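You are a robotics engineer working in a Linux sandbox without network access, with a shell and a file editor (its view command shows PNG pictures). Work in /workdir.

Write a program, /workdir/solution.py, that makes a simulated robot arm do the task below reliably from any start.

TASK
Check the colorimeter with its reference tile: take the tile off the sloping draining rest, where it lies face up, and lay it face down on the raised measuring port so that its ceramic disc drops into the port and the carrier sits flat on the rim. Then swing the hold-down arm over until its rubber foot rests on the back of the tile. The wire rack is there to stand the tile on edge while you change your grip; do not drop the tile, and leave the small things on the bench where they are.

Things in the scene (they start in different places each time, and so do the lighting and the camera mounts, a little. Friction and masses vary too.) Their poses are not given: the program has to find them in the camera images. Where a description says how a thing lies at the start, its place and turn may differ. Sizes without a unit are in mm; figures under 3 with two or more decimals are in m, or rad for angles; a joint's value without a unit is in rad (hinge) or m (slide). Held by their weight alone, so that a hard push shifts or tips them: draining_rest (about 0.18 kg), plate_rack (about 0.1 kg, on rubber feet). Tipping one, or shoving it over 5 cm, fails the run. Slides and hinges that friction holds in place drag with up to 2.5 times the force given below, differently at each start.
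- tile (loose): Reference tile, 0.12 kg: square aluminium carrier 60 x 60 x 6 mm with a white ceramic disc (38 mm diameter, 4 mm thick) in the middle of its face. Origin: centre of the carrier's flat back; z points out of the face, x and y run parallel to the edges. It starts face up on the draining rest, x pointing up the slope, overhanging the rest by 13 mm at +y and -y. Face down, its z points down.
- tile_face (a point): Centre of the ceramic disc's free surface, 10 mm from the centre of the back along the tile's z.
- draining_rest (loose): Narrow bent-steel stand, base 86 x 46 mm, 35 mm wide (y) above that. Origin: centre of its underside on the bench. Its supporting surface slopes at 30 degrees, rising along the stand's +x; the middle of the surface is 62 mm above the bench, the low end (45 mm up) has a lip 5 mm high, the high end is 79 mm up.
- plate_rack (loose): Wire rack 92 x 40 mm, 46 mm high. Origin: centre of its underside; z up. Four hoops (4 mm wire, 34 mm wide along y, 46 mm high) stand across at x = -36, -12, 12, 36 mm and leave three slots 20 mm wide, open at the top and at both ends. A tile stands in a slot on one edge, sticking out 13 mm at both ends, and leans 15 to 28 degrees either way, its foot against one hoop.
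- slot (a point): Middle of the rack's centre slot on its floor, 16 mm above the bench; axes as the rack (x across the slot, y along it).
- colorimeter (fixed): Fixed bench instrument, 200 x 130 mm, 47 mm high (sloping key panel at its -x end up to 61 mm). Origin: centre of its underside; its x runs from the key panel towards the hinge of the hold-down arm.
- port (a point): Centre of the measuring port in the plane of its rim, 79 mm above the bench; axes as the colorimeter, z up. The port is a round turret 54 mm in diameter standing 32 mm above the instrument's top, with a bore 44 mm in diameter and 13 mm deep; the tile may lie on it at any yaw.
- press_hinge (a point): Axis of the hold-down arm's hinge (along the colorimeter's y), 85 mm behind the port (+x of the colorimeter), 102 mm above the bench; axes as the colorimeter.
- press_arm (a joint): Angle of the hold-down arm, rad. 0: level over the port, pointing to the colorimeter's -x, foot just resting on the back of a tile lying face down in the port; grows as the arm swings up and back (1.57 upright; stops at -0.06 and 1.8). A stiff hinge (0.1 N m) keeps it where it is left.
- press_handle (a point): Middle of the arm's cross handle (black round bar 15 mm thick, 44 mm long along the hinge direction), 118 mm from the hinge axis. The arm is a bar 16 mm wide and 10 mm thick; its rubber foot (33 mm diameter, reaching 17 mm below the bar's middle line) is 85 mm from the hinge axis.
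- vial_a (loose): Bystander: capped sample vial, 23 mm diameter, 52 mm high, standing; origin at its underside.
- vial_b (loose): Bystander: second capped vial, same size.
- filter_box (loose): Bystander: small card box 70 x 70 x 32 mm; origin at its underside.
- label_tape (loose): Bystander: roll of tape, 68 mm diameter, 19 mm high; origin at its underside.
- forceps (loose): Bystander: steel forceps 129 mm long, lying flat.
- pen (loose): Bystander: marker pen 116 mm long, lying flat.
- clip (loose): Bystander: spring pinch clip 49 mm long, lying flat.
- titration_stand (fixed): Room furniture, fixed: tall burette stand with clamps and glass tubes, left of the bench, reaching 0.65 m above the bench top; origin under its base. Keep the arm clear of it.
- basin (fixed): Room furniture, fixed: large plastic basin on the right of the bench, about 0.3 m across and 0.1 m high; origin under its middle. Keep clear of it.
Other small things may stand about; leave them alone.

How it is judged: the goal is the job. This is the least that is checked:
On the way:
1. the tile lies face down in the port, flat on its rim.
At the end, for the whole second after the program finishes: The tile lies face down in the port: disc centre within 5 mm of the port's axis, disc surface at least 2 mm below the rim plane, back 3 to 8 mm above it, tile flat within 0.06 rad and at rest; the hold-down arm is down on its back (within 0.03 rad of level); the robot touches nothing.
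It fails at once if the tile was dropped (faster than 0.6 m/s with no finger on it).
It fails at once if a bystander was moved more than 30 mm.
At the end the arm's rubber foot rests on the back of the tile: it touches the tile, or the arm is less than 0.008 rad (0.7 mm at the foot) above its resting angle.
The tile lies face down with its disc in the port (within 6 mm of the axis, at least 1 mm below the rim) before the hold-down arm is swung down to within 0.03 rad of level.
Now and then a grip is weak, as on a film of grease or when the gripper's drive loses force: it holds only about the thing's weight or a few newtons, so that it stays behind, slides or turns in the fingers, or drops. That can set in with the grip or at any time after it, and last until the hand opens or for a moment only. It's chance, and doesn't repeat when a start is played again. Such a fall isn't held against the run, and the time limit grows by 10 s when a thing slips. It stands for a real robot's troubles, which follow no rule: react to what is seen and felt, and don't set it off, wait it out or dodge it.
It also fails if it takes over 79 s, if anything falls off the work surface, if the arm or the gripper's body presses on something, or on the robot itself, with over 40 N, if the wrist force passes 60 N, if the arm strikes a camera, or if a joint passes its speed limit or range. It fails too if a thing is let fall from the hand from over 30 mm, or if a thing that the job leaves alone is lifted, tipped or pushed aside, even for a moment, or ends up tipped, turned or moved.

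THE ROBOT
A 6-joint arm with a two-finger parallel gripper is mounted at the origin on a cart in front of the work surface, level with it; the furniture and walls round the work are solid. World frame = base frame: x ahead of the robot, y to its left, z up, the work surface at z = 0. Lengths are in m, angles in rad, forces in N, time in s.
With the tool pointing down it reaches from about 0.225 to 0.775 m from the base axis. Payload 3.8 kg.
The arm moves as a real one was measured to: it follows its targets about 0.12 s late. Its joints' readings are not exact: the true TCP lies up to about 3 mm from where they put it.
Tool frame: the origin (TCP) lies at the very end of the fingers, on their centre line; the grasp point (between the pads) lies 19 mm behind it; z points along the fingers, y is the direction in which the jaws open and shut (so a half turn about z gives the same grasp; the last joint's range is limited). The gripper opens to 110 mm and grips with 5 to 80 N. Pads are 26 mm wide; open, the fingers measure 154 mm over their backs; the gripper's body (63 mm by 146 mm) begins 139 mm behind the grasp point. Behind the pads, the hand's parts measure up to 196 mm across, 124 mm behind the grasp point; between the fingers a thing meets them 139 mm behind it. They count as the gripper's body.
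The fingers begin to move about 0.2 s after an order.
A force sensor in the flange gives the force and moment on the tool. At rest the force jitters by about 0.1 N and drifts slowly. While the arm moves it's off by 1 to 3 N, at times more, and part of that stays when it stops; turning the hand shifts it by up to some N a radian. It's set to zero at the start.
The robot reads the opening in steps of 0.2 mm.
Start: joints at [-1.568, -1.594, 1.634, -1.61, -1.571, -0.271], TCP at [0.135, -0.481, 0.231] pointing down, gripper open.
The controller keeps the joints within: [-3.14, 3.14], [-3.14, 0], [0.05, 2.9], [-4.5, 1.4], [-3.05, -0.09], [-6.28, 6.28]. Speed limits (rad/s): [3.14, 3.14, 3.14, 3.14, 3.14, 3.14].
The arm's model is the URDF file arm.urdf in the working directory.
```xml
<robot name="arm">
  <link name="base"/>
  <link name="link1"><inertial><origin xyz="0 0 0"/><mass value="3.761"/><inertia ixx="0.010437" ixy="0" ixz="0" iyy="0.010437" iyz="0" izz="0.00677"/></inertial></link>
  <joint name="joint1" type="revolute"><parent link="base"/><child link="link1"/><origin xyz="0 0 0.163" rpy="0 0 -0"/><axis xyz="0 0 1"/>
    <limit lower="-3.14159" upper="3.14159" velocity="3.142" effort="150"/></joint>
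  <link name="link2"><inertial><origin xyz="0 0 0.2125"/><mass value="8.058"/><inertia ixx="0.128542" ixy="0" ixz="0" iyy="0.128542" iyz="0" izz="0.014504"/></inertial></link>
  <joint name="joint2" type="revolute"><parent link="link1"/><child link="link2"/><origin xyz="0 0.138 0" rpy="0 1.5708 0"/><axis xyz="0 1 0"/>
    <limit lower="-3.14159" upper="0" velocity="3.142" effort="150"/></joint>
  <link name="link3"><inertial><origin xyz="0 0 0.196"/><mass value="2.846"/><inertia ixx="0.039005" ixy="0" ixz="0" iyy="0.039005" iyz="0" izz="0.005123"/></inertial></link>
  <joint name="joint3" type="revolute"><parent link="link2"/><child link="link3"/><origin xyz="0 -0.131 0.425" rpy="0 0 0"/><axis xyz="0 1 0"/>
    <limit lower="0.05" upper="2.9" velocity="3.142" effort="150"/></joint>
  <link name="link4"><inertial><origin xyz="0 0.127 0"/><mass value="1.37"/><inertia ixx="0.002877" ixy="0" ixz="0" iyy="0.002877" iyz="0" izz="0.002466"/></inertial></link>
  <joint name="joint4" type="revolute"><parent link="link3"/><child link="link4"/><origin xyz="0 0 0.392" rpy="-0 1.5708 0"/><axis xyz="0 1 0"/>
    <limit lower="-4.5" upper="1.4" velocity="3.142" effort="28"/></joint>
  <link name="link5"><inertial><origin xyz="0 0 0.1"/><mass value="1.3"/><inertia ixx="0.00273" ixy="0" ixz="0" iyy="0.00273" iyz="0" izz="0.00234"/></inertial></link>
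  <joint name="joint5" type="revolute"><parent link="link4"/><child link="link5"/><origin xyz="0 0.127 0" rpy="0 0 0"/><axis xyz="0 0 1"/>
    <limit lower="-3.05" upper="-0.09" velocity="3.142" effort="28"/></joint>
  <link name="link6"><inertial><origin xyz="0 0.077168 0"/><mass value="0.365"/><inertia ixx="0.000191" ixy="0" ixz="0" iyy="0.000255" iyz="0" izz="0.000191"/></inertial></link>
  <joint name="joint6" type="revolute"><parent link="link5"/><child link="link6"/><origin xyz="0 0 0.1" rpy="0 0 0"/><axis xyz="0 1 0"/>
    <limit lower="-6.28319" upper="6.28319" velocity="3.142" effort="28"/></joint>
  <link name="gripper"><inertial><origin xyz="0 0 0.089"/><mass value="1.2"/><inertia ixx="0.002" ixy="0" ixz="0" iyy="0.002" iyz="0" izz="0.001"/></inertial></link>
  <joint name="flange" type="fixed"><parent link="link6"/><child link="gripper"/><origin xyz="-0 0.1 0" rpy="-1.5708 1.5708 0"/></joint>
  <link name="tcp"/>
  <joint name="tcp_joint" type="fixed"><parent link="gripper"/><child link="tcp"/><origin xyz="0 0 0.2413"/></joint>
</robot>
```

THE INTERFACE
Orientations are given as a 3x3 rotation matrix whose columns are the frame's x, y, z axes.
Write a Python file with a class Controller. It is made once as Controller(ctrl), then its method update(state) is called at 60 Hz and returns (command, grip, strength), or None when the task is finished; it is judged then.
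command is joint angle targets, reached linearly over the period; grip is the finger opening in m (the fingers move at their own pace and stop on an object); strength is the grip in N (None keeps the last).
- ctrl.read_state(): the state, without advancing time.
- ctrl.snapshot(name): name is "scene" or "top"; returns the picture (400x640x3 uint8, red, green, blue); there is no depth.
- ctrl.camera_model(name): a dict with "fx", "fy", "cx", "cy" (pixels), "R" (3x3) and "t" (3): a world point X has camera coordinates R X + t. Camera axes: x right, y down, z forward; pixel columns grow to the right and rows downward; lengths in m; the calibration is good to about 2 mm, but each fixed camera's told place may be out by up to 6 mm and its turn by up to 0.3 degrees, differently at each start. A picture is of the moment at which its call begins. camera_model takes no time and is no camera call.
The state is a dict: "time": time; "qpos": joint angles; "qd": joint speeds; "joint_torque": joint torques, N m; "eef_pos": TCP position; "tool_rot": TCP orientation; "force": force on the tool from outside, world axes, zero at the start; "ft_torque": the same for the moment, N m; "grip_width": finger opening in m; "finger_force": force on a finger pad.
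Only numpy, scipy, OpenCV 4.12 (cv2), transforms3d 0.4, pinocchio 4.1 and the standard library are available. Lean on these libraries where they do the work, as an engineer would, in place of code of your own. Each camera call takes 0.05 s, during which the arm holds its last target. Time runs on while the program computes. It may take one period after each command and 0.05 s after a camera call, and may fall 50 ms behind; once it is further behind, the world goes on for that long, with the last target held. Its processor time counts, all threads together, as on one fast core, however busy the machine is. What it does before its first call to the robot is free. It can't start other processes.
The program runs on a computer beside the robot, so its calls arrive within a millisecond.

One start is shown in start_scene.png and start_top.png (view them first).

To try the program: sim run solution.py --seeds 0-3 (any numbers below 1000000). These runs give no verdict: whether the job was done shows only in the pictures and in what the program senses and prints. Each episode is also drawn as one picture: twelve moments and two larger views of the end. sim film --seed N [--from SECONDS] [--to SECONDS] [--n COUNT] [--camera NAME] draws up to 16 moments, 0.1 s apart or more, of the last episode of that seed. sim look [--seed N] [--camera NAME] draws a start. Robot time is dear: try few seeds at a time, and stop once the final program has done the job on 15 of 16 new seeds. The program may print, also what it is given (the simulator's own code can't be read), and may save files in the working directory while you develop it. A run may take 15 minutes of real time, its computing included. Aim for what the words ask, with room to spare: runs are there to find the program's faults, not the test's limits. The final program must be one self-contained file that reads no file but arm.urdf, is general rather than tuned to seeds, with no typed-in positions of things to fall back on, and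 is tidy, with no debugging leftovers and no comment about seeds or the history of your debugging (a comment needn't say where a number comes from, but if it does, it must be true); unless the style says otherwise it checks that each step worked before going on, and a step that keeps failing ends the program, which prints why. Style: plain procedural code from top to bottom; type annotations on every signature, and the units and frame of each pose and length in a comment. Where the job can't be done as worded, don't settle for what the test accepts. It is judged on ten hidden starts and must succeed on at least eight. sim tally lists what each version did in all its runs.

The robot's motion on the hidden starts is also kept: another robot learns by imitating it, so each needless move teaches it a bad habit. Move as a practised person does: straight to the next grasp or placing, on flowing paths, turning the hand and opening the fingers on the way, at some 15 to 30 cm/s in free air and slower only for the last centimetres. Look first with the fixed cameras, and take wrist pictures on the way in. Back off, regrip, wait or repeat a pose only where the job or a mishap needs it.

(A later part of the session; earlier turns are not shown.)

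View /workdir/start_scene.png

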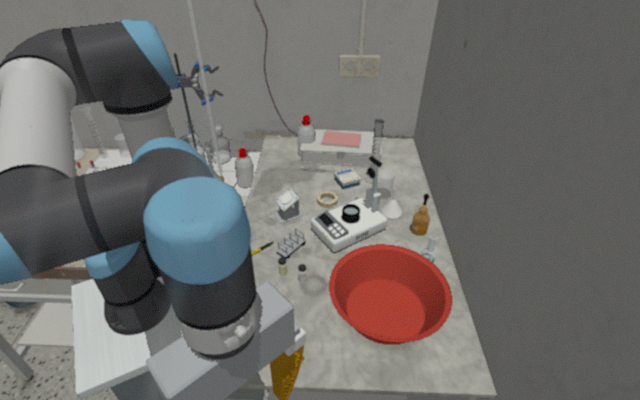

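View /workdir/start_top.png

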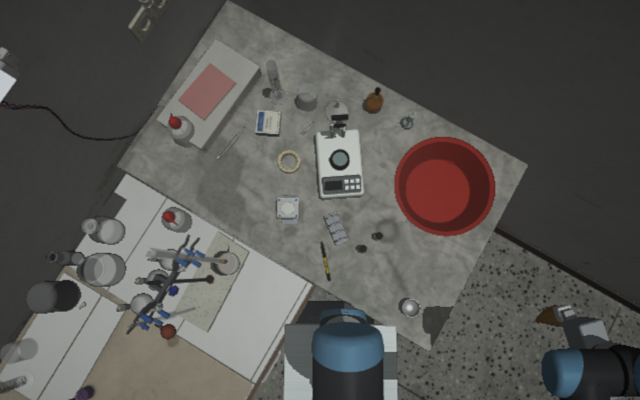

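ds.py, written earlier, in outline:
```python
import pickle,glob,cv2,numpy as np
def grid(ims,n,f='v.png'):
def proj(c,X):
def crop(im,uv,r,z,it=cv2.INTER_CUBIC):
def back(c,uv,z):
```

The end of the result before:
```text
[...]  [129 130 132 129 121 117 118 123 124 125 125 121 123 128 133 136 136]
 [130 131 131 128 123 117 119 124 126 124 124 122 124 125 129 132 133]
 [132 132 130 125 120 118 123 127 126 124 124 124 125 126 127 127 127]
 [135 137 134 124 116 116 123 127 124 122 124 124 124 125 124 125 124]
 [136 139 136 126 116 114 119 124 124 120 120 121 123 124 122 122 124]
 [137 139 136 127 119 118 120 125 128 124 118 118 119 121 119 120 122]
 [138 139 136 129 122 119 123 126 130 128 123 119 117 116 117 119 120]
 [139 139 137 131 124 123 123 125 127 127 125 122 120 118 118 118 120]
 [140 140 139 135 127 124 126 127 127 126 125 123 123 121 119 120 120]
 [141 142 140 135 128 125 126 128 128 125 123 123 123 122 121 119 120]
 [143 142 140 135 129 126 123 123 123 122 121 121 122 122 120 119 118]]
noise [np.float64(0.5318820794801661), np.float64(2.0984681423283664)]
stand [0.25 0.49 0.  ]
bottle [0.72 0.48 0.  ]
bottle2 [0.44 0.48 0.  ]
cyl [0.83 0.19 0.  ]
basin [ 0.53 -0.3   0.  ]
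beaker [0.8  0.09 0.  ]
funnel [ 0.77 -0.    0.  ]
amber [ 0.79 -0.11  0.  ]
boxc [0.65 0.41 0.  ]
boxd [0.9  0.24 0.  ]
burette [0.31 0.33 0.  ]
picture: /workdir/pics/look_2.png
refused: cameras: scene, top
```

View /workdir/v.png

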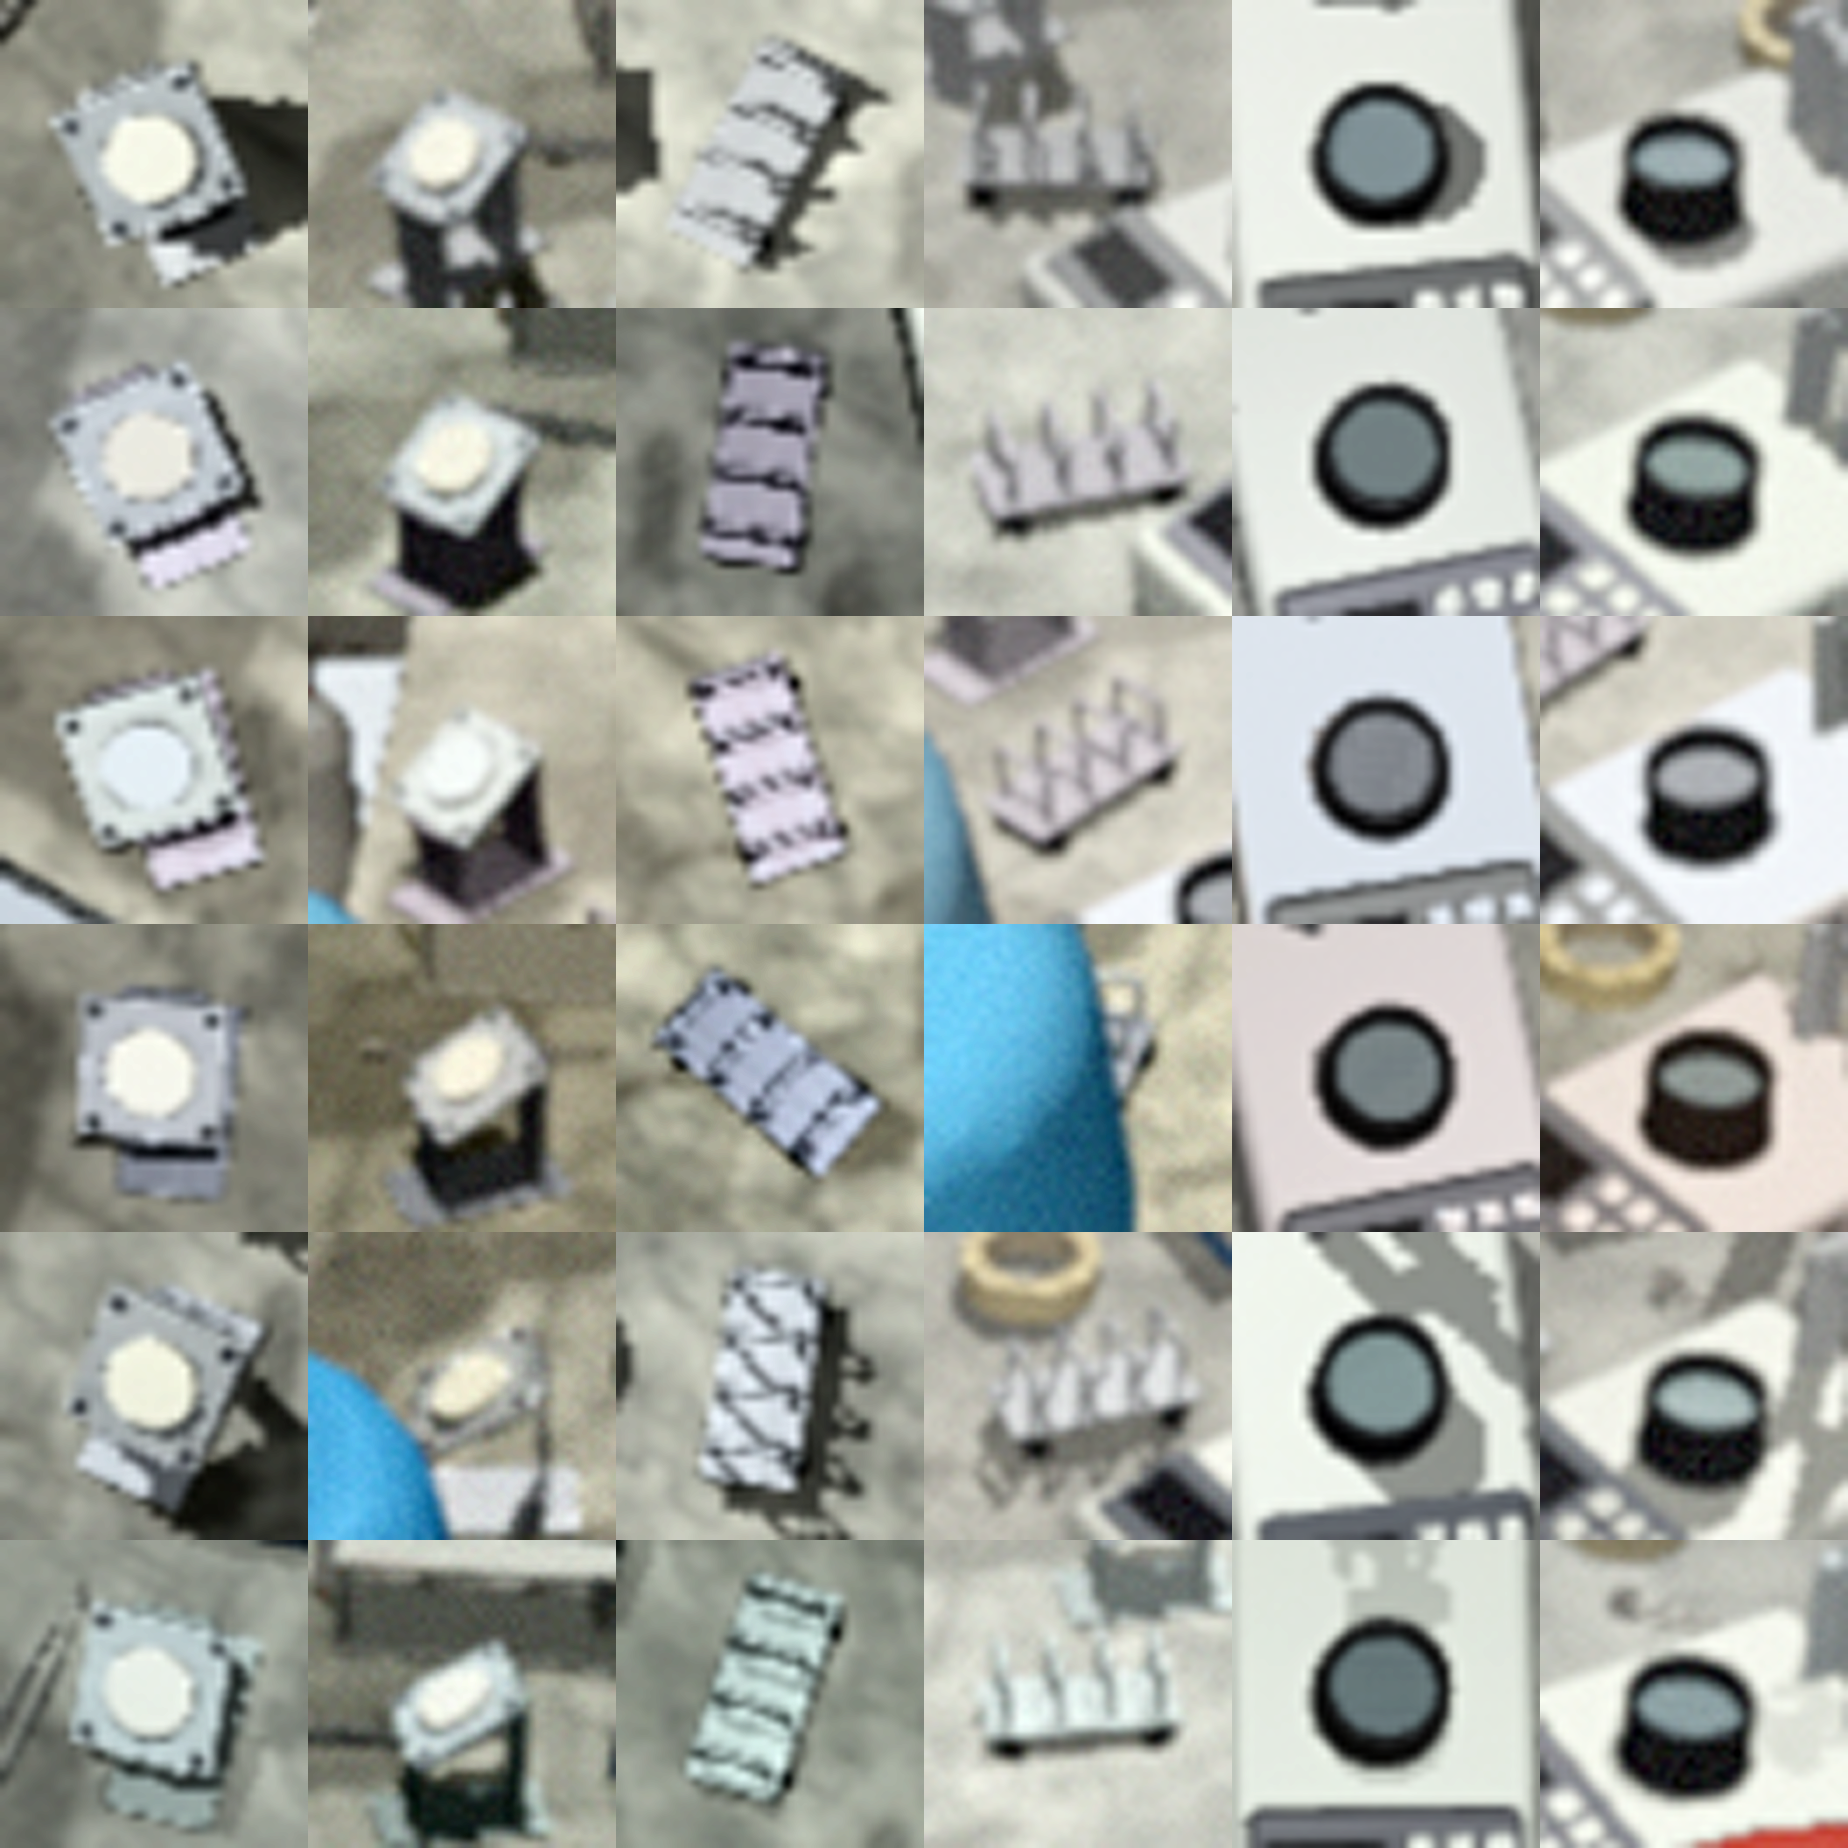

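```bash
cd /workdir; python - <<'E'
from ds import *
d=DS[3];m=d['more'][0]
a=cv2.resize(d['top'][30:350,100:420],None,fx=3,fy=3,interpolation=cv2.INTER_CUBIC)
b=cv2.resize(m['scene'][0:320,110:430],None,fx=3,fy=3,interpolation=cv2.INTER_CUBIC)
for im,(ox,oy) in((a,(100,30)),(b,(110,0))):
    for x in range(0,640,20):
        cv2.putText(im,str(x),((x-ox)*3,10),0,.35,(255,255,0)); cv2.putText(im,str(x),(0,(x-oy)*3),0,.35,(255,255,0))
grid([a,b],2)
# is the clutter in the same place each start?
def tri(c1,u1,c2,u2):
    Ps=[np.array([[c['fx'],0,c['cx']],[0,c['fy'],c['cy']],[0,0,1]])@np.c_[c['R'],c['t']] for c in(c1,c2)]
    X=cv2.triangulatePoints(*Ps,np.array(u1,float),np.array(u2,float)); return (X[:3]/X[3]).ravel()
for k,d in DS.items():
    o=[]
    for n in('top','scene'):
        im=d[n].astype(int); r=((im[...,0]>1.7*im[...,1])&(im[...,0]>1.7*im[...,2])&(im[...,0]>80)).astype(np.uint8)
        N,l,s,c=cv2.connectedComponentsWithStats(r); o.append([c[i] for i in range(1,N) if 20<s[i,4]<300])
    out=[]
    for u in o[0]:
        for v in o[1]:
            X=tri(d['top_cam'],u,d['scene_cam'],v)
            if np.linalg.norm(proj(d['top_cam'],X)-u)<4: out.append(X.round(3))
    print(k,out)
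E
```

View /workdir/v.png

```text
0 [array([0.705, 0.463, 0.147]), array([0.452, 0.489, 0.066])]
1 [array([0.702, 0.467, 0.141]), array([0.45 , 0.495, 0.056])]
2 [array([0.707, 0.47 , 0.143]), array([0.452, 0.497, 0.058])]
3 [array([0.701, 0.46 , 0.142]), array([0.448, 0.485, 0.058])]
4 [array([0.696, 0.462, 0.144]), array([0.443, 0.488, 0.06 ])]
5 [array([0.702, 0.461, 0.142]), array([0.448, 0.487, 0.058])]
6 [array([0.702, 0.462, 0.148]), array([0.449, 0.487, 0.064])]
7 [array([0.705, 0.467, 0.141]), array([0.45 , 0.491, 0.059])]
8 [array([0.704, 0.461, 0.142]), array([0.451, 0.489, 0.057])]
9 [array([0.706, 0.464, 0.151]), array([0.454, 0.491, 0.065])]
10 [array([0.698, 0.457, 0.153]), array([0.45 , 0.486, 0.068])]
11 [array([0.7  , 0.467, 0.135]), array([0.446, 0.496, 0.049])]
12 [array([0.708, 0.467, 0.137]), array([0.453, 0.496, 0.049])]
13 [array([0.705, 0.465, 0.143]), array([0.453, 0.493, 0.056])]
14 [array([0.695, 0.464, 0.149]), array([0.445, 0.492, 0.063])]
15 [array([0.703, 0.464, 0.143]), array([0.451, 0.491, 0.059])]
```

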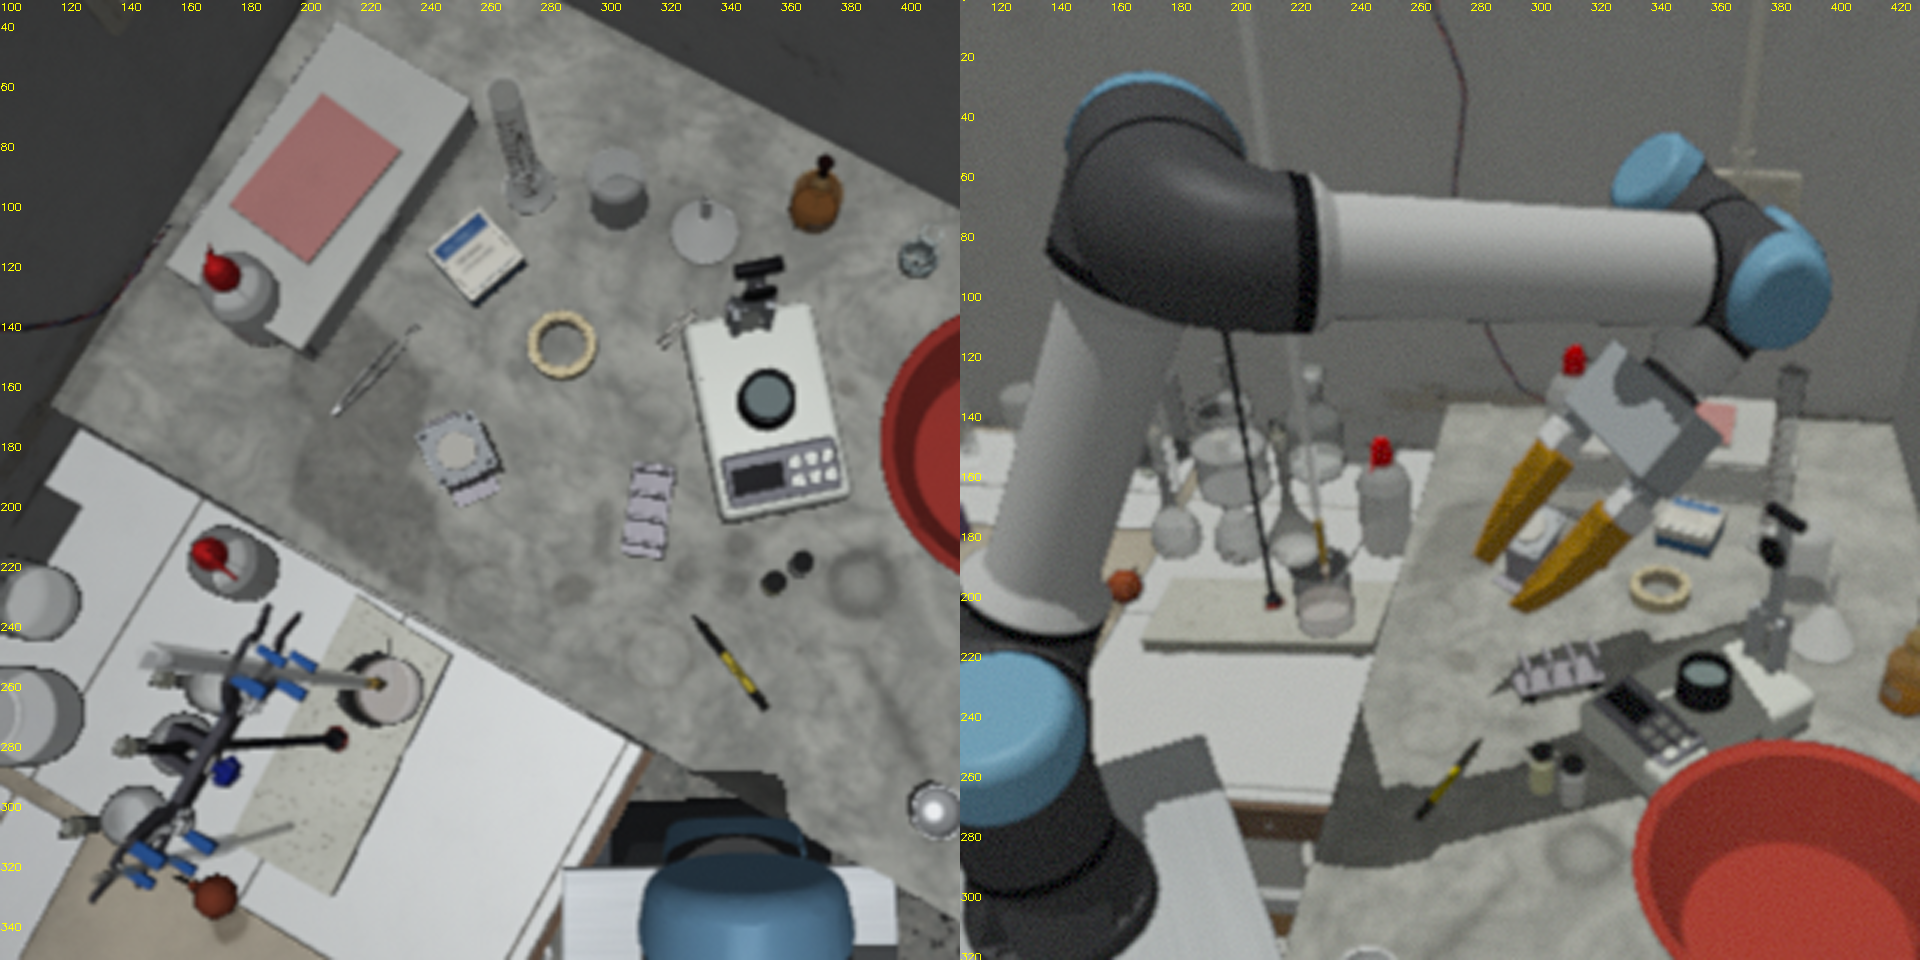

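```bash
cd /workdir; python - <<'E'
from ds import *
d=DS[3]
def tri(u1,u2):
    Ps=[np.array([[c['fx'],0,c['cx']],[0,c['fy'],c['cy']],[0,0,1]])@np.c_[c['R'],c['t']] for c in(d['top_cam'],d['scene_cam'])]
    X=cv2.triangulatePoints(*Ps,np.array(u1,float),np.array(u2,float)); return (X[:3]/X[3]).ravel().round(3)
print('burette tip',tri((226,258),(228,192)),'cyl top',tri((265,62),(384,125)),'box corner',tri((257,65),(379,152)),'rod',tri((212,277),(211,201)),'amber',tri((371,85),(424,192)),'funnel',tri((331,100),(394,192)))
for z in(.25,.3,.35): print(z,[back(d['top_cam'],u,z).round(3) for u in[(197,251),(189,233),(195,237)]])
E
```

```text
burette tip [0.321 0.33  0.013] cyl top [0.826 0.195 0.222] box corner [0.87  0.238 0.087] rod [ 0.267  0.382 -0.047] amber [ 0.782 -0.087  0.159] funnel [0.767 0.021 0.087]
0.25 [array([0.337, 0.352, 0.25 ]), array([0.38 , 0.372, 0.25 ]), array([0.371, 0.358, 0.25 ])]
0.3 [array([0.335, 0.339, 0.3  ]), array([0.377, 0.359, 0.3  ]), array([0.367, 0.344, 0.3  ])]
0.35 [array([0.333, 0.326, 0.35 ]), array([0.373, 0.345, 0.35 ]), array([0.364, 0.331, 0.35 ])]
```

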